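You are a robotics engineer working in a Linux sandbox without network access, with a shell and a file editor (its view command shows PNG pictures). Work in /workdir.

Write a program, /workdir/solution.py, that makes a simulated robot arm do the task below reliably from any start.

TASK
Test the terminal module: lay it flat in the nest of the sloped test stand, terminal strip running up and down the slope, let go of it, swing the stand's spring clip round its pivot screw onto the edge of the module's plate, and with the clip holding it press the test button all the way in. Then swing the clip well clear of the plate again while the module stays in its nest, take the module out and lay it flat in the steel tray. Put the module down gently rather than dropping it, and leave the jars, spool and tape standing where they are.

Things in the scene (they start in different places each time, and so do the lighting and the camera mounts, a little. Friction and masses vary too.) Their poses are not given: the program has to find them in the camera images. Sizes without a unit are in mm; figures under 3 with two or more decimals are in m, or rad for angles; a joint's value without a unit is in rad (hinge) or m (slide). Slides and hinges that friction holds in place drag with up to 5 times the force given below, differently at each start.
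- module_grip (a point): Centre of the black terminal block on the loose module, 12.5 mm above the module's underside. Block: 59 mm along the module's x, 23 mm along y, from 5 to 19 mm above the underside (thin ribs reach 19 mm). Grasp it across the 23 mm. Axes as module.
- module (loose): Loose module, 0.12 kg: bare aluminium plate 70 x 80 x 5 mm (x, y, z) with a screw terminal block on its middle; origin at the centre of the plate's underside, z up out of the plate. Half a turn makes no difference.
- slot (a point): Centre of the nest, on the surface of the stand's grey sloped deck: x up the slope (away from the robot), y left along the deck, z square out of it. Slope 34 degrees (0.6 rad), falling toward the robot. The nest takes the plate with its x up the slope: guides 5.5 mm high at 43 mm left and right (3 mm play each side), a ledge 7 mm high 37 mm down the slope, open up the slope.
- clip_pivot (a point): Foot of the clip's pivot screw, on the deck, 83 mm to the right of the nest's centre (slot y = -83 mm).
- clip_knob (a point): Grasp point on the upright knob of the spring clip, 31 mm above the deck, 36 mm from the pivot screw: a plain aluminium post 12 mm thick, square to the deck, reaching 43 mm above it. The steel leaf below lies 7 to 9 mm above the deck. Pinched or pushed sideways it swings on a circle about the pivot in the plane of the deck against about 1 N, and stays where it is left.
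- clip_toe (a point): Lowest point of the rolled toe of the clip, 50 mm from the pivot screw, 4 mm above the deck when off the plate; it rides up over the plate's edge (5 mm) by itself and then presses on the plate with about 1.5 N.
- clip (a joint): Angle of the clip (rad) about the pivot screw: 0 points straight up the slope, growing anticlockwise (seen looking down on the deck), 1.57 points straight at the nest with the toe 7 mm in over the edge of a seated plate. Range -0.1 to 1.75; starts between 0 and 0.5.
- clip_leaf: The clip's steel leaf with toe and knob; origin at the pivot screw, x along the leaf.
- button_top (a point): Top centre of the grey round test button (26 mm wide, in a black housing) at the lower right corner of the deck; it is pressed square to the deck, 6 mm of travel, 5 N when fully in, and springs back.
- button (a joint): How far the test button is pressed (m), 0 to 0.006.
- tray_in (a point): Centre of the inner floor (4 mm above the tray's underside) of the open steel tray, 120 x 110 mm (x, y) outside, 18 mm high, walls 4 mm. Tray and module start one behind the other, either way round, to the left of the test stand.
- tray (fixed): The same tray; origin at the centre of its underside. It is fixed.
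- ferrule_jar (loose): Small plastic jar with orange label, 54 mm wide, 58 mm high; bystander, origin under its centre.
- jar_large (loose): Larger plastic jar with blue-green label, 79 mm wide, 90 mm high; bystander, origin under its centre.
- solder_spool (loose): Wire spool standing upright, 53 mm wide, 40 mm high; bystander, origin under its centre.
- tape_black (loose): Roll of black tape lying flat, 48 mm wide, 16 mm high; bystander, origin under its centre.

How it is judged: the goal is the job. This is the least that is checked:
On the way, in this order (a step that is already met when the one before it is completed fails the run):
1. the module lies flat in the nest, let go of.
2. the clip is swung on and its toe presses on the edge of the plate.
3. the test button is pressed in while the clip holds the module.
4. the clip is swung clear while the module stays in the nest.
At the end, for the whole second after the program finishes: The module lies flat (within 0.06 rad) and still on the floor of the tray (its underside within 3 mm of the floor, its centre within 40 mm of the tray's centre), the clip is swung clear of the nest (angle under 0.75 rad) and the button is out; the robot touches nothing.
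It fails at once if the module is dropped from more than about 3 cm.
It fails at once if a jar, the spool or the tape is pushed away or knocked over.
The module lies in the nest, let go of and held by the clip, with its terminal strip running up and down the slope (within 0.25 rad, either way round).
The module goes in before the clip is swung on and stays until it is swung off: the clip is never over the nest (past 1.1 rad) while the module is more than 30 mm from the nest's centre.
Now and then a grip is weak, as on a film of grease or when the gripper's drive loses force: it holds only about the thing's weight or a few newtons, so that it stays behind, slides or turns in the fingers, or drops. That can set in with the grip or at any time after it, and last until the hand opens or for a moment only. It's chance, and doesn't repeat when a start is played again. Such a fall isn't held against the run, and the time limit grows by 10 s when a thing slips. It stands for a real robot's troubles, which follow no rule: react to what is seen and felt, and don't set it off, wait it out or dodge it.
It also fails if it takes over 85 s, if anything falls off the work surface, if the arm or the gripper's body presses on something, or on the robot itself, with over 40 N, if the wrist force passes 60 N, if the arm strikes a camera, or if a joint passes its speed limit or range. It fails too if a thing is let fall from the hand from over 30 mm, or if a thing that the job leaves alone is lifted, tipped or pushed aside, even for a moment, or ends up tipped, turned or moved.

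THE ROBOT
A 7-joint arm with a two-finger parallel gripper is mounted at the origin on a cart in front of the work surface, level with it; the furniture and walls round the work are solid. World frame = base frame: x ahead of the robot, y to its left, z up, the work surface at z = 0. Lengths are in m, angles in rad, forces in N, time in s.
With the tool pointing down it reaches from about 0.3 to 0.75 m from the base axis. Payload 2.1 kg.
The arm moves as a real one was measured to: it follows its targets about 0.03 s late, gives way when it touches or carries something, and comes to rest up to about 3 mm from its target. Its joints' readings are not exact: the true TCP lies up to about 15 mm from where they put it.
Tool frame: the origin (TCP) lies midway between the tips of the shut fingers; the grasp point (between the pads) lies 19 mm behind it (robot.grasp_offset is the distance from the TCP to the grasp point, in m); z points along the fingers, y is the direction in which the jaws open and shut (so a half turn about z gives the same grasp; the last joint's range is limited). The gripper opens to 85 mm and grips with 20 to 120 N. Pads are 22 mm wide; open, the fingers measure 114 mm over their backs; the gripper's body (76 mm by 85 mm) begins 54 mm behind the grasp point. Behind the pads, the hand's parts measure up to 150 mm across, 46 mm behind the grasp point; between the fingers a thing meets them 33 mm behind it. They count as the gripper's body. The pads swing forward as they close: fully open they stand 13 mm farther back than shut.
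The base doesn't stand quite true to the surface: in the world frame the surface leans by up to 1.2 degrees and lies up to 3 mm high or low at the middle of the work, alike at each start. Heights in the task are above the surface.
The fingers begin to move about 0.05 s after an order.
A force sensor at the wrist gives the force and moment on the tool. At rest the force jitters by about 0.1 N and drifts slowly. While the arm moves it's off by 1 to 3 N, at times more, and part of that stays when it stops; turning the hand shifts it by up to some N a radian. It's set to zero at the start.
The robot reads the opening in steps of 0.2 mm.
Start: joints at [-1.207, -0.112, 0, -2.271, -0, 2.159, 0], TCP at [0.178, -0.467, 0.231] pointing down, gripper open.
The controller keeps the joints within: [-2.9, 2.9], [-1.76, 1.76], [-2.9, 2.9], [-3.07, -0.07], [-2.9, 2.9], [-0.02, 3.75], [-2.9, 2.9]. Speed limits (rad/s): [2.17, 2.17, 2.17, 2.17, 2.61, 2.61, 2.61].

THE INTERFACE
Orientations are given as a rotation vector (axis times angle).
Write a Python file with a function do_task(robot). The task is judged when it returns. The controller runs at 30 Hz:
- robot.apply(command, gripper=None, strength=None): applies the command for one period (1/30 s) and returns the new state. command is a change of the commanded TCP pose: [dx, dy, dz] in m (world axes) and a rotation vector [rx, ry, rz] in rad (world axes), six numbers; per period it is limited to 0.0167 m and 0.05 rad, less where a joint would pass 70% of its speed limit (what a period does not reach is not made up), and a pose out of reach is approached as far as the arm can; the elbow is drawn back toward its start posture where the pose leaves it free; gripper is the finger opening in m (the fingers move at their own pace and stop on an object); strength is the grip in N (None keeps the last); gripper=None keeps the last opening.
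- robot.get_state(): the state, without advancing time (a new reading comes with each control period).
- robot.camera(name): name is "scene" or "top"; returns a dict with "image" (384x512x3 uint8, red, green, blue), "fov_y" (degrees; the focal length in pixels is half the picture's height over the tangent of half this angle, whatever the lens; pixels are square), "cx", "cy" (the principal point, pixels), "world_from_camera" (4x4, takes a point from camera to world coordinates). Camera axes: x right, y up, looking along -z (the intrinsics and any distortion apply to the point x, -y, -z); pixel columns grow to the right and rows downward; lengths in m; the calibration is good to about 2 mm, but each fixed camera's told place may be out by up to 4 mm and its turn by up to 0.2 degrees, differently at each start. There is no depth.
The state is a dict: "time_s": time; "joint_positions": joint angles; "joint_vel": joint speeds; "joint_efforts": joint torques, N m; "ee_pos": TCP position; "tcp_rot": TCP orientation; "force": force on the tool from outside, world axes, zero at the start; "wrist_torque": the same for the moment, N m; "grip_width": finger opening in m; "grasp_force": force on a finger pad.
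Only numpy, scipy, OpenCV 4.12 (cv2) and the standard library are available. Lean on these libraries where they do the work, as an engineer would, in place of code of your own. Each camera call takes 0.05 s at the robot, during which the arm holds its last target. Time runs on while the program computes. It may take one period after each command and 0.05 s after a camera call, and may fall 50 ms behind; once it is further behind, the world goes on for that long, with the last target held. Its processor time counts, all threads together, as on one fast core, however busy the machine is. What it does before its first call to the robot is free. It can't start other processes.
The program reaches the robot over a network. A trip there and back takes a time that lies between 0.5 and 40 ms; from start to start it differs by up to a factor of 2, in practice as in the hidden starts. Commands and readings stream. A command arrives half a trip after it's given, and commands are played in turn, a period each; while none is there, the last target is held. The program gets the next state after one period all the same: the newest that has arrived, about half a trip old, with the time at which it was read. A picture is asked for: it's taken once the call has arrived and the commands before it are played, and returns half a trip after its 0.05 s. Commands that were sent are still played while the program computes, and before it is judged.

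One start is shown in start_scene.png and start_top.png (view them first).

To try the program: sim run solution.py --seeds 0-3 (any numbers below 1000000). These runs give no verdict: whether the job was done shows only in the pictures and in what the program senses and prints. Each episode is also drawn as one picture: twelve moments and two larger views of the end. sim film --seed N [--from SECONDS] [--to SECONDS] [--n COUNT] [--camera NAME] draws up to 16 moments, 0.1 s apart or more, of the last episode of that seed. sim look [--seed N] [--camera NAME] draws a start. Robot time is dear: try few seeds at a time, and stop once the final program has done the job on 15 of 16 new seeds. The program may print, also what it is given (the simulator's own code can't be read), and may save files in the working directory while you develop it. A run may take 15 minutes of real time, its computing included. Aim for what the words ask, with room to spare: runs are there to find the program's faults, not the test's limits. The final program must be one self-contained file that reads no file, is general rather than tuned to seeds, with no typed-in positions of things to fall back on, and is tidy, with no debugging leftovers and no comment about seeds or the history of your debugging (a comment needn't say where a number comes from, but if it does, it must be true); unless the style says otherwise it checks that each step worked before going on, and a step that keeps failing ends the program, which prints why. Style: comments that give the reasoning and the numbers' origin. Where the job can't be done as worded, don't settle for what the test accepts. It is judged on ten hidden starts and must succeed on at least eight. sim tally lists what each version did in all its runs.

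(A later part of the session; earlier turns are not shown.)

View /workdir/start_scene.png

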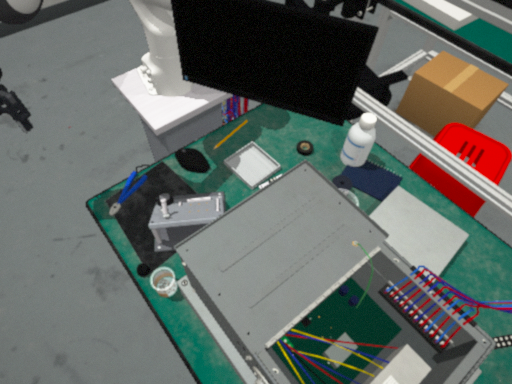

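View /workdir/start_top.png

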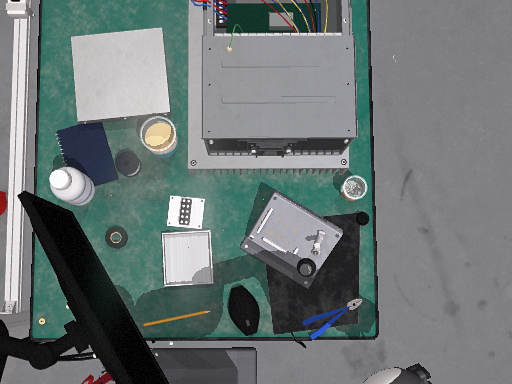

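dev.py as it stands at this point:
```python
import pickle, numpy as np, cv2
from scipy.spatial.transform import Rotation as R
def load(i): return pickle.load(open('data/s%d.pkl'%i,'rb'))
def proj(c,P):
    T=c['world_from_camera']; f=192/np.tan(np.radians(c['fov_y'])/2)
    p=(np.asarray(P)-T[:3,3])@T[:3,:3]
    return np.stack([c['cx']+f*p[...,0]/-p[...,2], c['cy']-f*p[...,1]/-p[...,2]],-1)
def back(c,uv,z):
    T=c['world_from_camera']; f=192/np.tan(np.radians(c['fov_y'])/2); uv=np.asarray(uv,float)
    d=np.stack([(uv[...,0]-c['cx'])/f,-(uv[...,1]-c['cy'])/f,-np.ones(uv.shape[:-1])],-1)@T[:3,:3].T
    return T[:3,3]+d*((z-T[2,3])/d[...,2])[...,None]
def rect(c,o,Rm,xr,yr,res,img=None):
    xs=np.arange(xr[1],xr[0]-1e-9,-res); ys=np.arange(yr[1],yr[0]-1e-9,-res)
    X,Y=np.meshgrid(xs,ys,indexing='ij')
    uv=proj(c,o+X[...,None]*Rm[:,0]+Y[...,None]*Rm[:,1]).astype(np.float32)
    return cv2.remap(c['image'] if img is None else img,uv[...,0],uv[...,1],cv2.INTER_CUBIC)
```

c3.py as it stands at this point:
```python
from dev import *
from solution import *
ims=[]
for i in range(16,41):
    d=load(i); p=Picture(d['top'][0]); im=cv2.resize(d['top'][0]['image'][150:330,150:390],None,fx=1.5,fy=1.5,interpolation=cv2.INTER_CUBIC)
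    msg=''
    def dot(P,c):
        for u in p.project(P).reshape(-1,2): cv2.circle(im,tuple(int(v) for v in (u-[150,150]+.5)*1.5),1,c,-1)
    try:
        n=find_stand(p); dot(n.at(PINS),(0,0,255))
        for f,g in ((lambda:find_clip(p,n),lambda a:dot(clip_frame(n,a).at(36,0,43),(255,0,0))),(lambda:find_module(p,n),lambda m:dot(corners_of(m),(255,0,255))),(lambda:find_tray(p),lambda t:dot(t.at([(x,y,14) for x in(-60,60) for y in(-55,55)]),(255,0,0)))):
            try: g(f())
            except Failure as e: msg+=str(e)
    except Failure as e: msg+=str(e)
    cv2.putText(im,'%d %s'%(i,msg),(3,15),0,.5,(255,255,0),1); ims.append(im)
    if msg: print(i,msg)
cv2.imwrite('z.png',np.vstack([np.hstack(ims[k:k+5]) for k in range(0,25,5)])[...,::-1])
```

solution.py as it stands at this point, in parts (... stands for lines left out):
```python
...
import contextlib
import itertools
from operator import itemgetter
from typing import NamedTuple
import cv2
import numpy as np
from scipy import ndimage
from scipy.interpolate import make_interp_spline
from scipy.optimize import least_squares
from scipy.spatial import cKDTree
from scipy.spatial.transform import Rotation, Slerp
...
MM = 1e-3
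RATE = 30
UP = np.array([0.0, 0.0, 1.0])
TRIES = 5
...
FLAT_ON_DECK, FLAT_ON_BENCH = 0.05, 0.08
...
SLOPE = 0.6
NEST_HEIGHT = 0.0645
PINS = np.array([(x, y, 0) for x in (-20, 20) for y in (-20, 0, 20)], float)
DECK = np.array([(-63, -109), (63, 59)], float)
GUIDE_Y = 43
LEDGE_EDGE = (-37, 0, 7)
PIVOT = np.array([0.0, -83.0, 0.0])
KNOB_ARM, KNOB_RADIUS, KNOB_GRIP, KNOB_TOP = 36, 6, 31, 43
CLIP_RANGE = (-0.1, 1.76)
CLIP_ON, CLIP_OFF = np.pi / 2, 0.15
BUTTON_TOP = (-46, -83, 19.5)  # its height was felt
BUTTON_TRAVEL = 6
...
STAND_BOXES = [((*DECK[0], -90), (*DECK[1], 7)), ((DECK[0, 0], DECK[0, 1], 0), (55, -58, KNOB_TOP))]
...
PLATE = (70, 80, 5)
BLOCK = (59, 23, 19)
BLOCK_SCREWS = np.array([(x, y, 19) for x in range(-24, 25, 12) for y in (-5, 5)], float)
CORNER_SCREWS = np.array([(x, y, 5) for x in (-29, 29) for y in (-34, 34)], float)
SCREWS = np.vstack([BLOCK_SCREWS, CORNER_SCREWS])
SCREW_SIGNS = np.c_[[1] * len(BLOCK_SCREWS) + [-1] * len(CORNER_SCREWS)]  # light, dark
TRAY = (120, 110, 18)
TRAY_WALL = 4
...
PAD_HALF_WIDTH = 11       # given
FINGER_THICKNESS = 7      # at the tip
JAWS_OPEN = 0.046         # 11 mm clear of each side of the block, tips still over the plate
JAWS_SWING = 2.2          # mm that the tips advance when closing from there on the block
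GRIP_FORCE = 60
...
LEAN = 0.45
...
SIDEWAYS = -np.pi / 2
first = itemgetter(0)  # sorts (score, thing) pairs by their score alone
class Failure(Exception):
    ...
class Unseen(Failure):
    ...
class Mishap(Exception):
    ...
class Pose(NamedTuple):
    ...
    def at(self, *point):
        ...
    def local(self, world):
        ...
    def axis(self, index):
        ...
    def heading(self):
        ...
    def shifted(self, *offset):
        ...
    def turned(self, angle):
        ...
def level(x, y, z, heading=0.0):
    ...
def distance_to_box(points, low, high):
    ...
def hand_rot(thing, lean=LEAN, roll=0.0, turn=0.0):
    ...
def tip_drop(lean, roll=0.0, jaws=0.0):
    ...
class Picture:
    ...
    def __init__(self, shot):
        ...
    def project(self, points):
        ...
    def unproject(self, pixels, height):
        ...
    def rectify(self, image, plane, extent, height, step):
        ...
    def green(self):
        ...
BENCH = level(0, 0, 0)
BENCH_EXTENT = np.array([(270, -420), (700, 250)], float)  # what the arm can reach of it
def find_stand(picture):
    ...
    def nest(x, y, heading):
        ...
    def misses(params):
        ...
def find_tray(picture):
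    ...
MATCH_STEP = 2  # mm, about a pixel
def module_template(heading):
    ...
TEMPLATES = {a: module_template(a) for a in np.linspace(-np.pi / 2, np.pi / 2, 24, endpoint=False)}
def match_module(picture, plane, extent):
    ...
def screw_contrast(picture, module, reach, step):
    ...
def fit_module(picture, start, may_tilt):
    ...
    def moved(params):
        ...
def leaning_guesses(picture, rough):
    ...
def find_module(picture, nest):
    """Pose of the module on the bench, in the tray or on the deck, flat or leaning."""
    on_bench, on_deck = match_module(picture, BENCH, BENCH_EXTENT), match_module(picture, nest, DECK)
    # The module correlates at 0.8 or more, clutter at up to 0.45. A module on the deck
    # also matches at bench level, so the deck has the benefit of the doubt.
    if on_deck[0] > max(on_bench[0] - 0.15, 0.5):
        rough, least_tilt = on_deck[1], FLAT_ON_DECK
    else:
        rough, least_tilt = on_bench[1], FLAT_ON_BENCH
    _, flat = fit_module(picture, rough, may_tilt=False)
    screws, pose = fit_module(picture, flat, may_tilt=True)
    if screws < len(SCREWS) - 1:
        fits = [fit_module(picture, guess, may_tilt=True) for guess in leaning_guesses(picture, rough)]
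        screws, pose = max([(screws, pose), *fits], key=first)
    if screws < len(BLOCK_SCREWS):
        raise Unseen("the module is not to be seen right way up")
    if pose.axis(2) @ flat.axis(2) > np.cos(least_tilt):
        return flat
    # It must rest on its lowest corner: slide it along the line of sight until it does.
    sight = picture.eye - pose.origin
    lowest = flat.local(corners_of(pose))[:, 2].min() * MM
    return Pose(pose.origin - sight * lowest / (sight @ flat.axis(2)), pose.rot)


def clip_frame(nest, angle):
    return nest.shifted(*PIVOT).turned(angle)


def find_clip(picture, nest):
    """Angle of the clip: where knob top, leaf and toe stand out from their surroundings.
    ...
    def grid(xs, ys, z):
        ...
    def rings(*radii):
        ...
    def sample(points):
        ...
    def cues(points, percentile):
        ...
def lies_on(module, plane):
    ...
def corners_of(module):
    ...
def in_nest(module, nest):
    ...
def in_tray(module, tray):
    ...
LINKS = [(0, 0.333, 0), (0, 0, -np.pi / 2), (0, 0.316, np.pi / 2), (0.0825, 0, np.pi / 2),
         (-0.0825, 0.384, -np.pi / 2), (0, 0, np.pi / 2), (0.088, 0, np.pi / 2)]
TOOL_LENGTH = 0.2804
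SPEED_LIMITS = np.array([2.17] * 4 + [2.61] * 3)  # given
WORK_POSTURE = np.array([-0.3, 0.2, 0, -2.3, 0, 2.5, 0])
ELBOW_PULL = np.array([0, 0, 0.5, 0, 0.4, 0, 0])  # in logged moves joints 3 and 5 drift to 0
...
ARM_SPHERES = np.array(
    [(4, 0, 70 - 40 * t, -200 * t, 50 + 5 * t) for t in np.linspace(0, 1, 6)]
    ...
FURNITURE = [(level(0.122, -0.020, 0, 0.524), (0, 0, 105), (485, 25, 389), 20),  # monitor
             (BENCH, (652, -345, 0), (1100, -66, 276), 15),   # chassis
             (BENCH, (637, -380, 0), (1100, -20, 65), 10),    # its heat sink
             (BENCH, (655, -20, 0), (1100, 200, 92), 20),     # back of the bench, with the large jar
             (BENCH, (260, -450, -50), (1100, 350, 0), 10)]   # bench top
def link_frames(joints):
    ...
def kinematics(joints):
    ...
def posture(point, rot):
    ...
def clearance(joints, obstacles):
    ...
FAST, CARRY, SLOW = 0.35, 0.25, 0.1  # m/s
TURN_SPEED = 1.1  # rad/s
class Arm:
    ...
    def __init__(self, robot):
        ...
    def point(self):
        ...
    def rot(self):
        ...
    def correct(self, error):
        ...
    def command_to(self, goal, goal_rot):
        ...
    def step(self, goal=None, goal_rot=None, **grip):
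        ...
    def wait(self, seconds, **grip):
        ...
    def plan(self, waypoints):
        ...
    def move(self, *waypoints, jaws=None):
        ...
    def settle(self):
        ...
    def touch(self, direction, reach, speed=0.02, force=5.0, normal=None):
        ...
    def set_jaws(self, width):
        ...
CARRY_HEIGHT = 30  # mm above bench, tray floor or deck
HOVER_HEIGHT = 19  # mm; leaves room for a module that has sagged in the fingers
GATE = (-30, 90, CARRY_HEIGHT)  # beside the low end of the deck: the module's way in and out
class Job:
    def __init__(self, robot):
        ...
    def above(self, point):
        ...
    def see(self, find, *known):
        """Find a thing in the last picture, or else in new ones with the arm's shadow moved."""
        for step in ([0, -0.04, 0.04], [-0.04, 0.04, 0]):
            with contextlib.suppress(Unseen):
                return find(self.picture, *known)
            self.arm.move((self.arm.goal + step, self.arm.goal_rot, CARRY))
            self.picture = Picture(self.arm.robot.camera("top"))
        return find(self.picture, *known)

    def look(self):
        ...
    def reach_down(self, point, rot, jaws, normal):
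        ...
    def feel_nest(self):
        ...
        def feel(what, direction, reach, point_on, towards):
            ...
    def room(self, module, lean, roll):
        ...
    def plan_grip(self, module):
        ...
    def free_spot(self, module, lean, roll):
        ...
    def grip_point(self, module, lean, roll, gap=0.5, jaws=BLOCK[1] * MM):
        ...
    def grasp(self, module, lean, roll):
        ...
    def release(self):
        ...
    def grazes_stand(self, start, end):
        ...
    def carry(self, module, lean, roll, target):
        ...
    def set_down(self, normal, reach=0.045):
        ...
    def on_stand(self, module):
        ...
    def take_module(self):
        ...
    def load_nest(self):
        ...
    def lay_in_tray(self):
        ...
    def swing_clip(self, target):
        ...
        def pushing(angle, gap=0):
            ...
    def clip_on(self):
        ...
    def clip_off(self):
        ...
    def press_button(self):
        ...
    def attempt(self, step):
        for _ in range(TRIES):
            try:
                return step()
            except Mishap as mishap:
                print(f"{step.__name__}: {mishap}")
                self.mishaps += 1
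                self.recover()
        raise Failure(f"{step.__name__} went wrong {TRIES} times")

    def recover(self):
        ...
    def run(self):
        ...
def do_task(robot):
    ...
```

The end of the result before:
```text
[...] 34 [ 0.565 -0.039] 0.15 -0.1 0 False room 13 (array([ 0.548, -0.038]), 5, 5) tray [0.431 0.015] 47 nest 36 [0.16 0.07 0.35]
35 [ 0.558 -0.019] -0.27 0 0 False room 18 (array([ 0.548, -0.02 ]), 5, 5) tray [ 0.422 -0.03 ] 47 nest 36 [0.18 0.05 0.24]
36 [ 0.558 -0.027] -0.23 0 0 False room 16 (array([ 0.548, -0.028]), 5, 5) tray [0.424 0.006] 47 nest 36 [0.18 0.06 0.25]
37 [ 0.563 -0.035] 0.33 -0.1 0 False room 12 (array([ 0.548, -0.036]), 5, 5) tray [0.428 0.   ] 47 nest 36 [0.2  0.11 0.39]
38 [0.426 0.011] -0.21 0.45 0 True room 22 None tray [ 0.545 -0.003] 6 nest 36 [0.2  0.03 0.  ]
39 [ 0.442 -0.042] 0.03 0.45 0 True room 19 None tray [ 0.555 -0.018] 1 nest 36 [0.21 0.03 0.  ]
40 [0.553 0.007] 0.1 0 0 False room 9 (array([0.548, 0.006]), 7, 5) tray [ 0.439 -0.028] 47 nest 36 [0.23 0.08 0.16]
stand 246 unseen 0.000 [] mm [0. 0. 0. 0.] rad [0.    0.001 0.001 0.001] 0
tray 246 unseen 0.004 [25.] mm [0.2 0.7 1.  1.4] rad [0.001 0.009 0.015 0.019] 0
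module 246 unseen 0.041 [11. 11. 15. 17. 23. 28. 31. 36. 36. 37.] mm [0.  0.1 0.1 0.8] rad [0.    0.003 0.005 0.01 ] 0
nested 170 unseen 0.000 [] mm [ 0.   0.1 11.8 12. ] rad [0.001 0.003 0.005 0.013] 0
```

```bash
cd /workdir && cat > c6.py <<'E'
import pickle,glob,time,numpy as np,cv2
from solution import *
rng=np.random.default_rng(2)
def shade(c):
    m=cv2.GaussianBlur(rng.normal(size=(384,512)),(0,0),rng.choice([6,12,30]))>0
    f=np.where(m,rng.uniform(.5,.75),1)[...,None]
    return Picture(dict(c,image=np.clip(c['image']*f+rng.normal(size=(384,512,3))*1.0*m[...,None],0,255).astype(np.uint8)))
N=0
for f in sorted(glob.glob('data/run_*.pkl')):
    d=pickle.load(open(f,'rb')); n=find_stand(Picture(d['pics'][0][2])); t=find_tray(Picture(d['pics'][0][2]))
    for k,(_,_,c) in enumerate(d['pics'][1:6]):
        m=find_module(Picture(c),n)
        if in_nest(m,n) or in_tray(m,t):
            for j in range(20):
                q=shade(c); N+=1
                try: r=find_module(q,n)
                except Unseen: print(f,k,'unseen'); continue
                if np.linalg.norm(r.origin-m.origin)>.001:
                    b,dk=match_module(q, BENCH, BENCH_EXTENT), match_module(q, n, DECK)
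                    print(f,k,in_nest(m,n),m.local(r.origin).round(1),round(b[0],2),round(dk[0],2),m.local(dk[1].origin).round(1),fit_module(q,r,True)[0],fit_module(q,m,True)[0])
print(N)
E
python3 c6.py
```

```text
data/run_3489778.pkl 3 True [11.9  0.  -0. ] 0.79 0.79 [12.3 -0.9 -0. ] 9 14
data/run_3525984.pkl 1 True [11.8 -0.1  0. ] 0.81 0.85 [12.3 -0.8  0. ] 8 14
data/run_3612687.pkl 1 True [11.9 -0.1 -0. ] 0.74 0.78 [12.4 -0.1 -0. ] 8 14
data/run_3612687.pkl 1 True [11.9 -0.1 -0. ] 0.72 0.78 [12.4 -0.1 -0. ] 8 14
data/run_3612687.pkl 3 unseen
data/run_3612687.pkl 3 unseen
data/run_3612687.pkl 3 unseen
data/run_3750369.pkl 1 True [11.8 -0.2 -0. ] 0.79 0.84 [12.1 -0.9 -0. ] 8 14
data/run_3750369.pkl 1 True [11.8 -0.1 -0. ] 0.79 0.82 [12.1 -0.9 -0. ] 8 14
data/run_3766239.pkl 0 True [11.9  0.2  0. ] 0.82 0.87 [12.3  0.5  0. ] 8 14
data/run_3766239.pkl 1 True [11.9 -0.   0. ] 0.83 0.85 [12.3 -0.8 -0. ] 9 14
data/run_3766239.pkl 1 True [11.9 -0.  -0. ] 0.74 0.79 [12.3 -0.8 -0. ] 8 14
340
```

```bash
cd /workdir && python3 - <<'E'
s=open('solution.py').read()
def rep(a,b,n=1):
    global s
    assert s.count(a)==n,a
    s=s.replace(a,b)
rep('''    _, flat = fit_module(picture, rough, may_tilt=False)
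    screws, pose = fit_module(picture, flat, may_tilt=True)
    if screws < len(SCREWS) - 1:
''','''    _, pose = fit_module(picture, rough, may_tilt=False)
    screws, pose = fit_module(picture, pose, may_tilt=True)
    if screws < len(SCREWS) - 1:  # it leans, or the match is out by a row of screws
''')
rep('''    if pose.axis(2) @ flat.axis(2) > np.cos(least_tilt):
        return flat
''','''    normal = rough.axis(2)
    if pose.axis(2) @ normal > np.cos(least_tilt):
        x, y, _ = rough.local(pose.origin)
        flat = rough.shifted(x, y, 0).turned((rough.rot.inv() * pose.rot).as_rotvec()[2])
        return fit_module(picture, flat, may_tilt=False)[1]
''')
rep('''    lowest = flat.local(corners_of(pose))[:, 2].min() * MM
    return Pose(pose.origin - sight * lowest / (sight @ flat.axis(2)), pose.rot)''','''    lowest = rough.local(corners_of(pose))[:, 2].min() * MM
    return Pose(pose.origin - sight * lowest / (sight @ normal), pose.rot)''')
open('solution.py','w').write(s)
E
python3 c6.py; python3 c5.py; python3 - <<'E'
import pickle,glob,numpy as np,solution as S,solution_v1 as O
from dev import load
L=[load(i)['top'][0] for i in range(41)]
C=[(c,c) for c in L]
for f in glob.glob('data/run_*.pkl'):
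    d=pickle.load(open(f,'rb')); C+=[(d['pics'][0][2],c) for _,_,c in d['pics']]
e=[]
for c0,c in C:
    n=S.find_stand(S.Picture(c0)); a=S.find_module(S.Picture(c),n); b=O.find_module(O.Picture(c),n); e.append(np.linalg.norm(a.origin-b.origin)*1e3)
print(len(e),max(e))
E
```

```text
data/run_3612687.pkl 1 True [ 0.9  0.5 -0. ] 0.72 0.78 [12.4 -0.1 -0. ] 14 14
data/run_3612687.pkl 3 unseen
data/run_3612687.pkl 3 unseen
data/run_3612687.pkl 3 unseen
data/run_3766239.pkl 0 True [1.2 0.6 0. ] 0.82 0.87 [12.3  0.6  0. ] 14 14
340
stand 246 unseen 0.000 [] mm [0. 0. 0. 0.] rad [0.    0.001 0.001 0.001] 0
tray 246 unseen 0.004 [25.] mm [0.2 0.7 1.  1.4] rad [0.001 0.009 0.015 0.019] 0
module 246 unseen 0.041 [11. 11. 15. 17. 23. 28. 31. 36. 36. 37.] mm [0.  0.1 0.1 0.2] rad [0.001 0.003 0.005 0.006] 0
nested 170 unseen 0.000 [] mm [0.  0.1 0.9 1.6] rad [0.001 0.003 0.007 0.012] 0
80 0.1141640444443551
```

```bash
cd /workdir && python3 - <<'E'
s=open('solution.py').read()
a=s.index("    normal = rough.axis(2)\n"); b=s.index("def clip_frame")
s=s[:a]+'''    # It must rest on its lowest corner: slide it along the line of sight until it does.
    normal, sight = rough.axis(2), picture.eye - pose.origin
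    lowest = rough.local(corners_of(pose))[:, 2].min() * MM
    pose = Pose(pose.origin - sight * lowest / (sight @ normal), pose.rot)
    if pose.axis(2) @ normal < np.cos(least_tilt):
        return pose
    x, y, _ = rough.local(pose.origin)
    flat = rough.shifted(x, y, 0).turned((rough.rot.inv() * pose.rot).as_rotvec()[2])
    return fit_module(picture, flat, may_tilt=False)[1]


'''+s[b:]
open('solution.py','w').write(s)
E
python3 c6.py; python3 c5.py; python3 - <<'E'
import pickle,glob,numpy as np,solution as S,solution_v1 as O
from dev import load
L=[load(i)['top'][0] for i in range(41)]
C=[(c,c) for c in L]
for f in glob.glob('data/run_*.pkl'):
    d=pickle.load(open(f,'rb')); C+=[(d['pics'][0][2],c) for _,_,c in d['pics']]
e=[]
for c0,c in C:
    n=S.find_stand(S.Picture(c0)); a=S.find_module(S.Picture(c),n); b=O.find_module(O.Picture(c),n); e.append(np.linalg.norm(a.origin-b.origin)*1e3)
print(len(e),np.sort(e)[-5:])
E
```

```text
data/run_3612687.pkl 3 unseen
data/run_3612687.pkl 3 unseen
data/run_3612687.pkl 3 unseen
340
stand 246 unseen 0.000 [] mm [0. 0. 0. 0.] rad [0.    0.001 0.001 0.001] 0
tray 246 unseen 0.004 [25.] mm [0.2 0.7 1.  1.4] rad [0.001 0.009 0.015 0.019] 0
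module 246 unseen 0.041 [11. 11. 15. 17. 23. 28. 31. 36. 36. 37.] mm [0.  0.1 0.1 0.2] rad [0.001 0.003 0.005 0.008] 0
nested 170 unseen 0.000 [] mm [0.  0.1 0.2 0.2] rad [0.001 0.003 0.005 0.007] 0
80 [0.06433289 0.07223438 0.07687387 0.09995188 0.12299648]
```

```bash
cd /workdir && cat solution.py dbg_tail.py - > scen.py <<'E'
def _flaky(f,n):
    left=[n]
    def g(*a):
        if left[0]>0: left[0]-=1; print('forced unseen',f.__name__); raise Unseen('forced')
        return f(*a)
    return g
find_tray=_flaky(find_tray,2); find_clip=_flaky(find_clip,2)
E
sim run scen.py --seeds 106; python3 - <<'E'
import cv2,numpy as np
cv2.imwrite('z.png',np.hstack([cv2.imread('pics/film_43_%d.png'%s)[675:,:600] for s in (104,105,107)]))
E
```

View /workdir/z.png

```text
seed 106: stopped at 0.98 s: the arm or the gripper's body pressed on something with over 40 N (arm upper on monitor_c3) (0.98 s)
  peaks (forces smoothed over 0.04 s; joint_speed as a share of its limit): {'wrist_N': 3.33, 'joint_speed': 0.42}
  printed:
    Traceback (most recent call last):
      File "/workdir/scen.py", line 976, in do_task
        j=Job(_Proxy(robot)); _J.append(j); j.run(); print('done')
      File "/workdir/scen.py", line 604, in __init__
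        self.tray = self.see(find_tray)
                    ~~~~~~~~^^^^^^^^^^^
      File "/workdir/scen.py", line 625, in see
        self.arm.move((self.arm.goal + step, self.arm.goal_rot, CARRY))
        ~~~~~~~~~~~~~^^^^^^^^^^^^^^^^^^^^^^^^^^^^^^^^^^^^^^^^^^^^^^^^^^
      File "/workdir/scen.py", line 545, in move
        self.step(*pose_at(k), gripper=jaws)
        ~~~~~~~~~^^^^^^^^^^^^^^^^^^^^^^^^^^^
      File "/workdir/scen.py", line 505, in step
        self.state = self.robot.apply(self.command_to(goal, goal_rot), **grip)
                     ~~~~~~~~~~~~~~~~^^^^^^^^^^^^^^^^^^^^^^^^^^^^^^^^^^^^^^^^^
      File "/workdir/scen.py", line 951, in apply
        st=s.r.apply(c,**k); _LOG.append(dict(st,c=np.array(c),tag=_TAG[0])); return st
    Over: ended
    
    During handling of the above exception, another exception occurred:
    
    Traceback (most recent call last):
      File "/workdir/scen.py", line 983, in do_task
        pickle.dump(dict(log=_LOG,pics=_PICS,nest=tuple(j.nest),offset=j.arm.offset),open('/workdir/data/run_%d.pkl'%tag,'wb'))
                                                        ^
    UnboundLocalError: cannot access local variable 'j' where it is not associated with a value
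    forced unseen find_tray
    forced unseen find_tray
seed 106 drawn, picture: /workdir/pics/film_69_106.png
1 run
```

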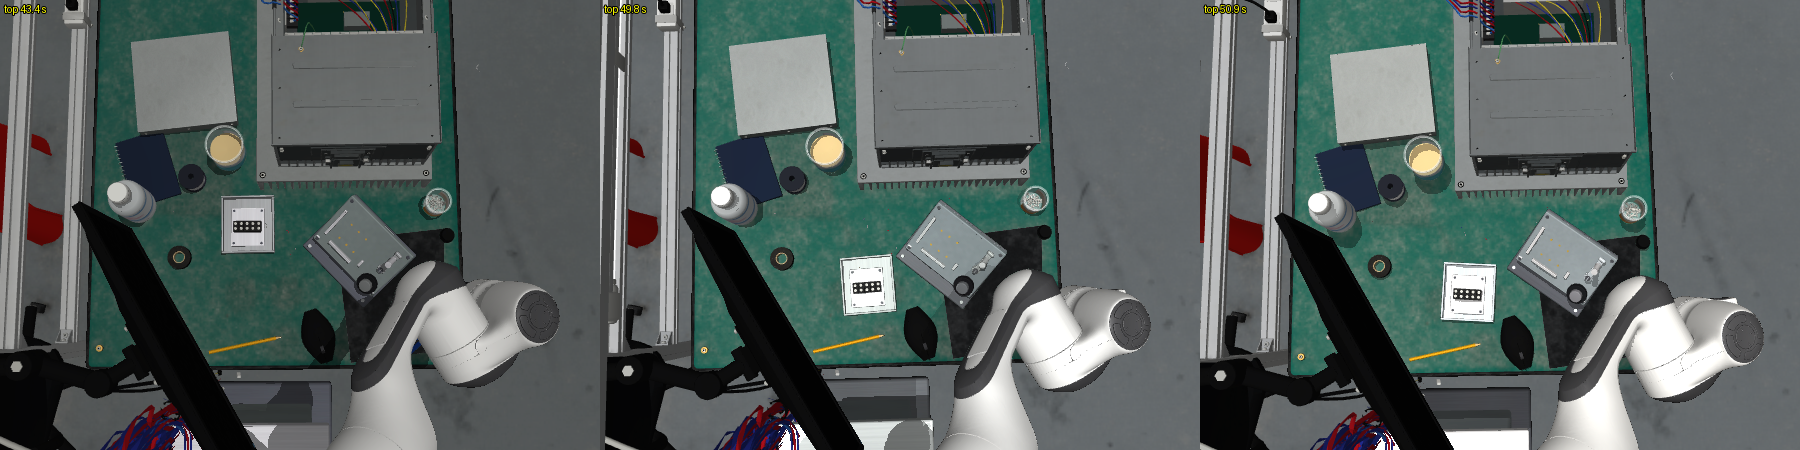

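```bash
cd /workdir && python3 - <<'E'
import pickle,glob,numpy as np
for f in sorted(glob.glob('data/run_*.pkl')):
    try: d=pickle.load(open(f,'rb'))
    except Exception as e: print(f,'bad'); continue
    q=np.array([l['joint_positions'] for l in d['log']])
    print(f,q[:12,0].round(3),'later min q1 %.2f max %.2f'%(q[60:,0].min(),q[60:,0].max()),'max q6 %.2f'%q[:,5].max())
E
python3 - <<'E'
s=open('/workdir/solution.py').read()
def rep(a,b,n=1):
    global s
    assert s.count(a)==n,a
    s=s.replace(a,b)
rep('''        for step in ([0, -0.04, 0.04], [-0.04, 0.04, 0]):
''','''        # Out and up, then in again. The base must not turn: at the start, the shoulder is
        # within 0.08 rad of the monitor's edge.
        outward = self.arm.goal * [1, 1, 0] / np.hypot(*self.arm.goal[:2])
        for step in (0.04 * (outward + UP), -0.04 * outward):
''')
open('/workdir/solution.py','w').write(s)
E
cd /workdir; python3 - <<'E'
from solution import *
from dev import load
class Rb:
    def __init__(s,d): s.d=d
    def get_state(s): return s.d['state']
    def camera(s,n): return s.d[n][0]
out=[]
for i in range(41):
    j=Job(Rb(load(i))); rot=Rotation.from_euler("x", 0.3) * j.deck_rot
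    for m in (0,1):
        a=j.above(j.nest.origin+[-0.13,-0.15-.03*m,0]); o=a*[1,1,0]/np.hypot(*a[:2])
        for st in (0*o,.04*(o+UP),.04*UP,.04*o+.08*UP,.08*UP):
            q=posture(a+st,rot); out.append((q[0],q[5],clearance(q,j.obstacles)) if q is not None else (np.nan,)*3)
out=np.array(out); print(np.isnan(out[:,0]).sum(),np.nanmin(out,0),np.nanmax(out,0))
E
```

```text
data/run_3489778.pkl [-1.207 -1.207 -1.207 -1.207 -1.206 -1.205 -1.201 -1.194 -1.185 -1.172
 -1.158 -1.142] later min q1 -0.79 max 0.01 max q6 2.81
data/run_3516239.pkl [-1.207 -1.207 -1.207 -1.207 -1.206 -1.203 -1.198 -1.191 -1.18  -1.167
 -1.152 -1.136] later min q1 -0.74 max -0.00 max q6 2.85
data/run_3525984.pkl [-1.207 -1.207 -1.207 -1.207 -1.207 -1.205 -1.201 -1.195 -1.186 -1.174
 -1.16  -1.144] later min q1 -0.74 max -0.00 max q6 2.87
data/run_3612687.pkl [-1.207 -1.207 -1.207 -1.207 -1.206 -1.205 -1.201 -1.195 -1.186 -1.173
 -1.159 -1.144] later min q1 -0.83 max -0.02 max q6 2.81
data/run_3750369.pkl [-1.207 -1.207 -1.207 -1.207 -1.206 -1.204 -1.199 -1.191 -1.18  -1.167
 -1.152 -1.137] later min q1 -0.75 max 0.17 max q6 2.84
data/run_3766239.pkl [-1.207 -1.207 -1.207 -1.207 -1.207 -1.205 -1.201 -1.195 -1.186 -1.174
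 -1.16  -1.144] later min q1 -0.69 max 0.15 max q6 2.84
0 [-0.98713579  1.94882134 96.21545138] [ -0.81093997   2.27320552 191.65315395]
```

```bash
cd /workdir && cat solution.py dbg_tail.py - > scen.py <<'E'
def _flaky(f,n):
    left=[n]
    def g(*a):
        if left[0]>0: left[0]-=1; print('forced unseen',f.__name__); raise Unseen('forced')
        r=f(*a)
        return r
    return g
find_tray=_flaky(find_tray,2); find_module=_flaky(find_module,1); find_clip=_flaky(find_clip,2)
E
sim run scen.py --seeds 106
```

```text
seed 106: ran (47.35 s, 0.29 s of it while the program computed)
  peaks (forces smoothed over 0.04 s; joint_speed as a share of its limit): {'wrist_N': 13.21, 'joint_speed': 0.61}
  printed:
    forced unseen find_tray
    forced unseen find_tray
    forced unseen find_module
      4.8 /feel_nest/touch (array([-0.3,  6.9,  6.5]), 'dF 18')
      7.0 /feel_nest/touch (array([ 0.4, 44.2,  7.2]), 'dF 7')
      9.0 /feel_nest/touch (array([-27.2,   9.8,   6.9]), 'dF 8')
      9.0 /feel_nest [10.6  1.7  6.9]
      9.0 /load_nest/plan_grip (array([ 0.442, -0.039,  0.   ]), np.float64(-0.22), (0.45, 0), True)
     12.1 /load_nest/grasp/touch (array([436.5, -39.6,   3.8]), 'dF 6')
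     12.7 /load_nest/grasp (21.1, 62.7)
     16.3 /load_nest/touch (array([ 1.5, -0.1, 10.7]), 'dF 10')
     16.8 /load_nest/touch (array([ 1.7, -0.2, 10.3]), 'dF 12')
     18.0 /load_nest/touch (array([-5.2,  0.2, 11.1]), 'dF 5')
    forced unseen find_clip
    forced unseen find_clip
     20.7 /load_nest/look clip 0.07 nest [-1.8  0.7  0. ] -0.002 tray [  -5.1 -202.4   59.5] tilt [-0.43  0.37  0.83]
     27.2 /clip_on/look clip 1.75 nest [-1.9  2.8  0. ] -0.001 tray [  -4.  -200.6   59.4] tilt [-0.43  0.37  0.83]
     29.7 /press_button/touch (array([-52.9, -82.7,  18.5]), 'dF 14')
     36.3 /clip_off/look clip 0.15 nest [-1.9  2.8 -0. ] -0.003 tray [  -4.  -200.6   59.4] tilt [-0.43  0.37  0.83]
     36.3 /lay_in_tray/plan_grip (array([ 0.521, -0.246,  0.063]), np.float64(-0.71), (0.45, 0), True)
     38.6 /lay_in_tray/grasp/touch (array([-6.7, -0.4,  8. ]), 'dF 9')
     39.3 /lay_in_tray/grasp (21.1, 62.0)
     42.9 /lay_in_tray/touch (array([540.8, -38.6,  13.4]), 'dF 7')
     43.6 /lay_in_tray/touch (array([541.3, -38.3,  12.7]), 'dF 10')
     45.9 /lay_in_tray/look clip 0.15 nest [-132.7  169.7   12.6] 2.089 tray [-4.1  2.  -4. ] tilt [0. 0. 1.]
    done
    log 3434029 min clearance (8, 43.0, '/lay_in_tray') min q1 -1.08
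seed 106 drawn, picture: /workdir/pics/film_70_106.png
1 run
```

```bash
cd /workdir && cat > c7.py <<'E'
import pickle
from dev import *
from solution import *
d=pickle.load(open('data/run_3434029.pkl','rb')); n=Pose(*d['nest']); ims=[]
for tag,t,c in d['pics'][3:]:
    im=rect(c,n.at(0,0,9),n.rot.as_matrix(),(-.07,.075),(-.125,.06),.0005).copy()
    cv2.putText(im,'%s %.1f'%(tag,t),(3,15),0,.5,(255,255,0),1); ims.append(im)
while len(ims)%4: ims.append(ims[0]*0)
cv2.imwrite('z.png',np.vstack([np.hstack(ims[k:k+4]) for k in range(0,len(ims),4)])[...,::-1])
L=[l for l in d['log'] if 'clip_on' in l['tag'] and 'look' not in l['tag']]
F=np.array([l['force'] for l in L]); print(np.linalg.norm(F-F[50],axis=1)[::4].round(1))
E
python3 c7.py
```

View /workdir/z.png

```text
[5.3 3.1 1.9 7.9 9.4 7.3 5.7 5.5 5.2 4.9 3.  2.4 0.8 0.5 0.6 1.3 1.4 2.4
 4.3 4.4 4.4 4.6 5.6 5.6 5.3 5.4 4.3 3.8 4.8 2.6]
```

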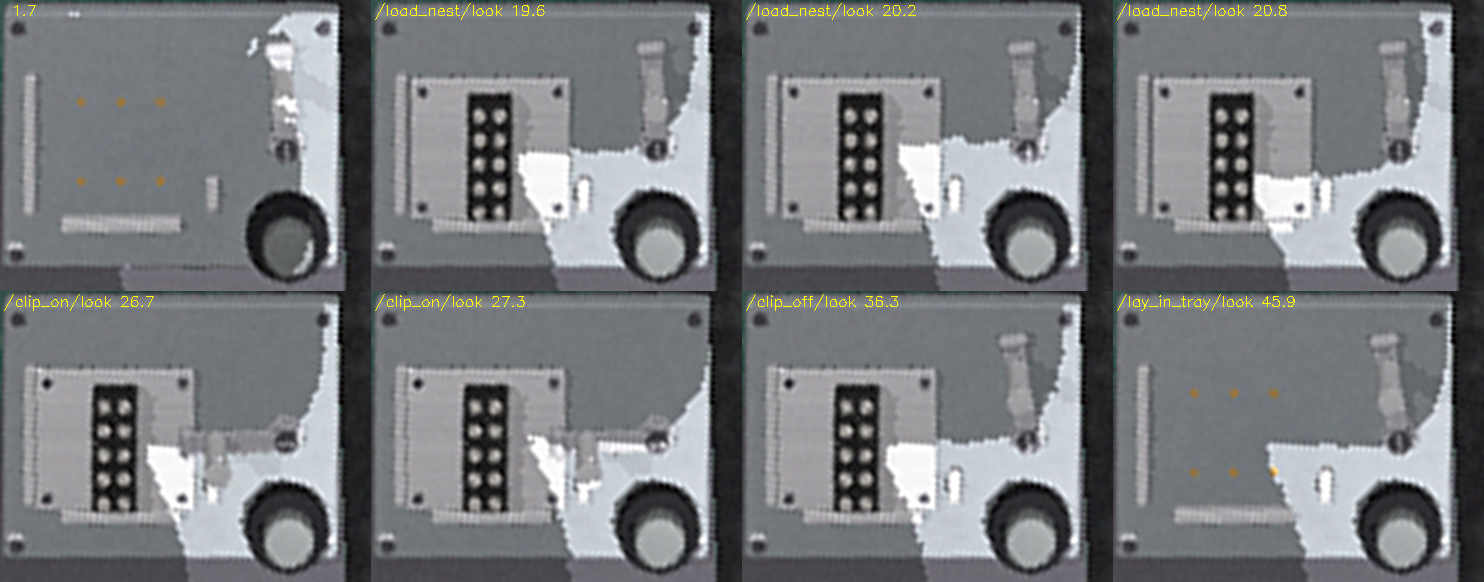

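```bash
cd /workdir && sed -n '/^def find_clip/,/^def lies_on/p' solution.py; cat > c8.py <<'E'
import pickle,glob,numpy as np,cv2,itertools
from scipy import ndimage
from solution import *
from dev import load
def grid(xs, ys, z): return np.array(list(itertools.product(xs, ys, [z])), float)
def rings(*radii): return np.array([(KNOB_ARM + r * np.cos(a), r * np.sin(a), KNOB_TOP) for r in radii for a in np.arange(16) * np.pi / 8])
along = range(12, 31, 3)
parts = [(rings(2, 4.5), rings(8.5, 10.5)),(grid(along, (-3, 0, 3), 9), grid(along, (-12, -10, 10, 12), 9)),(grid((49, 51), (-5, -2, 2, 5), 9), grid((46, 50, 54, 58), (-14, -11, 11, 14), 9))]
angles = np.arange(*CLIP_RANGE, 0.025)
def feats(c,nest):
    picture=Picture(c); frames = [clip_frame(nest, a) for a in angles]; logs=np.log(picture.rgb+5)
    def sample(points):
        px = picture.project(np.array([f.at(points) for f in frames])); col = cv2.remap(logs, px.astype(np.float32), None, cv2.INTER_LINEAR)
        l = col.mean(axis=2, keepdims=True); return l[..., 0], col - l
    dt=np.median(sample(parts[2][1])[1],axis=(0,1))
    def cues(p,q):
        l,t=sample(p); return np.percentile([l,np.linalg.norm(t-dt,axis=2)],q,axis=2)
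    return np.array([cues(i,25)-cues(a,55) for i,a in parts])
cases=[]
for i in range(41):
    c=load(i)['top'][0]; cases.append((c,find_stand(Picture(c)),None))
hard=[]
for f in sorted(glob.glob('data/run_*.pkl')):
    d=pickle.load(open(f,'rb')); n=find_stand(Picture(d['pics'][0][2]))
    for k,(tag,_,c) in enumerate(d['pics']):
        if '3434029' in f: hard.append((feats(c,n),1.57 if 'clip_on' in tag else .15 if ('off' in tag or 'tray' in tag) else .07))
        elif 0<k<6: cases.append((c,n,None))
rng=np.random.default_rng(0); real=[];syn=[]
for c,n,_ in cases:
    t=find_clip(Picture(c),n); real.append((feats(c,n),t))
    for k in range(6 if t<1 else 60):
        m=cv2.GaussianBlur(rng.normal(size=(384,512)),(0,0),rng.choice([3,6,12]))>0
        f=np.where(m,rng.uniform(.5,.75),1)[...,None]
        syn.append((feats(dict(c,image=np.clip(c['image']*f+rng.normal(size=(384,512,3))*1.0*m[...,None],0,255).astype(np.uint8)),n),t))
pickle.dump((hard,real,syn),open('feats.pkl','wb'))
E
python3 c8.py; cat > c9.py <<'E'
import pickle,numpy as np,itertools
from scipy import ndimage
hard,real,syn=pickle.load(open('feats.pkl','rb')); angles=np.arange(-.1,1.76,.025)
def ev(S,w,k,cap):
    out=[]
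    for F,t in S:
        s=(np.array(w)[:,None]*(np.clip(F[:,0],0,cap)+np.clip(F[:,1]*k,0,.3))).sum(0); s=ndimage.gaussian_filter1d(s,1.5,mode='nearest'); b=angles[s.argmax()]
        out.append((b-t,s.max()-s[abs(angles-b)>.35].max()))
    return np.array(out)
for w,k,cap in itertools.product(((2,1,1),(1,1,1),(1,2,1)),(5,10),(.3,.2)):
    h,r,s=(ev(S,w,k,cap) for S in (hard,real,syn)); ok=s[:,1]>=.25
    print(w,k,cap,'clip_on',h[7:9].round(2).tolist(),'hard min %.2f'%h[:,1].min(),'real min lead %.2f err %.2f'%(r[:,1].min(),abs(r[:,0]).max()),'syn unseen %.3f wrong %.3f'%((~ok).mean(),(ok&(abs(s[:,0])>.12)).mean()))
E
python3 c9.py
```

```text
def find_clip(picture, nest):
    """Angle of the clip: where knob top, leaf and toe stand out from their surroundings.

    They are brighter than the deck, unless the edge of a shadow runs between the two, and
    mostly of another tint, which shadows leave alone. Either cue is enough.
    """
    def grid(xs, ys, z):
        return np.array(list(itertools.product(xs, ys, [z])), float)

    def rings(*radii):
        return np.array([(KNOB_ARM + r * np.cos(a), r * np.sin(a), KNOB_TOP)
                         for r in radii for a in np.arange(16) * np.pi / 8])

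    along = range(12, 31, 3)
    parts = [(2, rings(2, 4.5), rings(8.5, 10.5)),
             (1, grid(along, (-3, 0, 3), 9), grid(along, (-12, -10, 10, 12), 9)),
             (1, grid((49, 51), (-5, -2, 2, 5), 9), grid((46, 50, 54, 58), (-14, -11, 11, 14), 9))]
    angles = np.arange(*CLIP_RANGE, 0.025)
    frames = [clip_frame(nest, angle) for angle in angles]
    logs = np.log(picture.rgb + 5)

    def sample(points):
        """Brightness and tint of points of the clip at each angle."""
        pixels = picture.project(np.array([frame.at(points) for frame in frames]))
        colours = cv2.remap(logs, pixels.astype(np.float32), None, cv2.INTER_LINEAR)
        light = colours.mean(axis=2, keepdims=True)
        return light[..., 0], colours - light

    deck_tint = np.median(sample(parts[2][2])[1], axis=(0, 1))

    def cues(points, percentile):
        # Tints differ about a fifth as much as brightnesses do.
        light, tint = sample(points)
        return np.percentile([light, 5 * np.linalg.norm(tint - deck_tint, axis=2)], percentile, axis=2)

    score = sum(weight * np.clip(cues(inside, 25) - cues(around, 55), 0, 0.3).sum(axis=0)
                for weight, inside, around in parts)
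    score = ndimage.gaussian_filter1d(score, 1.5, mode="nearest")
    best = angles[score.argmax()]
    # In sample pictures the clip leads every rival angle by 0.5 or more.
    if score.max() - score[np.abs(angles - best) > 0.35].max() < 0.25:
        raise Unseen("the clip is not to be seen")
    return best


def lies_on(module, plane):
(2, 1, 1) 5 0.3 clip_on [[0.03, 0.17], [0.18, 0.38]] hard min 0.17 real min lead 0.51 err 0.00 syn unseen 0.041 wrong 0.010
(2, 1, 1) 5 0.2 clip_on [[0.03, 0.17], [0.15, 0.33]] hard min 0.17 real min lead 0.46 err 0.03 syn unseen 0.042 wrong 0.007
(2, 1, 1) 10 0.3 clip_on [[0.03, 0.36], [0.15, 0.53]] hard min 0.36 real min lead 0.82 err 0.03 syn unseen 0.023 wrong 0.003
(2, 1, 1) 10 0.2 clip_on [[0.03, 0.36], [0.13, 0.5]] hard min 0.36 real min lead 0.64 err 0.05 syn unseen 0.013 wrong 0.003
(1, 1, 1) 5 0.3 clip_on [[0.03, 0.11], [0.18, 0.35]] hard min 0.11 real min lead 0.39 err 0.03 syn unseen 0.095 wrong 0.007
(1, 1, 1) 5 0.2 clip_on [[0.03, 0.11], [0.18, 0.26]] hard min 0.11 real min lead 0.29 err 0.03 syn unseen 0.132 wrong 0.005
(1, 1, 1) 10 0.3 clip_on [[0.03, 0.23], [0.18, 0.4]] hard min 0.23 real min lead 0.59 err 0.03 syn unseen 0.039 wrong 0.002
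(1, 1, 1) 10 0.2 clip_on [[0.03, 0.23], [0.15, 0.37]] hard min 0.23 real min lead 0.49 err 0.03 syn unseen 0.038 wrong 0.002
(1, 2, 1) 5 0.3 clip_on [[0.03, 0.16], [0.18, 0.39]] hard min 0.16 real min lead 0.50 err 0.03 syn unseen 0.070 wrong 0.010
(1, 2, 1) 5 0.2 clip_on [[0.03, 0.16], [0.18, 0.3]] hard min 0.16 real min lead 0.40 err 0.03 syn unseen 0.072 wrong 0.008
(1, 2, 1) 10 0.3 clip_on [[0.03, 0.33], [0.15, 0.55]] hard min 0.33 real min lead 0.80 err 0.03 syn unseen 0.021 wrong 0.007
(1, 2, 1) 10 0.2 clip_on [[0.03, 0.33], [0.13, 0.5]] hard min 0.33 real min lead 0.70 err 0.07 syn unseen 0.018 wrong 0.005
```

```bash
cd /workdir && python3 - <<'E'
s=open('solution.py').read()
def rep(a,b,n=1):
    global s
    assert s.count(a)==n,a
    s=s.replace(a,b)
rep('''        # Tints differ about a fifth as much as brightnesses do.
''','''        # Tints differ far less than brightnesses, so they are scaled up to count as much.
''')
rep("[light, 5 * np.linalg.norm","[light, 10 * np.linalg.norm")
rep('''    # In sample pictures the clip leads every rival angle by 0.5 or more.
''','''    # In sample pictures the clip leads every rival angle by 0.8 or more, and by 0.35 with
    # the edge of a shadow running along it.
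''')
rep('''            except Mishap as mishap:
''','''            except (Mishap, Unseen) as mishap:
''')
rep('''        # Out and up, then in again. The base must not turn: at the start, the shoulder is
        # within 0.08 rad of the monitor's edge.
''','''        # Out and up, then in again. The base must not turn to the right: from the start
        # pose, less than 0.1 rad takes the shoulder into the monitor's edge.
''')
open('solution.py','w').write(s)
E
python3 -m pyflakes solution.py 2>/dev/null; python3 c3.py; sim run solution.py --seeds 110-113
```

```text
seed 110: ran (44.1 s)
  peaks (forces smoothed over 0.04 s; joint_speed as a share of its limit): {'wrist_N': 14.12, 'joint_speed': 0.59}
  printed:
    done
seed 111: ran (43.97 s, 0.09 s of it while the program computed)
  peaks (forces smoothed over 0.04 s; joint_speed as a share of its limit): {'wrist_N': 14.77, 'joint_speed': 0.61}
  printed:
    done
seed 112: ran (43.18 s)
  peaks (forces smoothed over 0.04 s; joint_speed as a share of its limit): {'wrist_N': 15.38, 'joint_speed': 0.62}
  printed:
    done
seed 113: ran (49.42 s)
  peaks (forces smoothed over 0.04 s; joint_speed as a share of its limit): {'wrist_N': 15.19, 'joint_speed': 0.61}
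  printed:
    done
seed 110 drawn, picture: /workdir/pics/film_74_110.png
seed 111 drawn, picture: /workdir/pics/film_74_111.png
seed 112 drawn, picture: /workdir/pics/film_74_112.png
seed 113 drawn, picture: /workdir/pics/film_74_113.png
4 run
```

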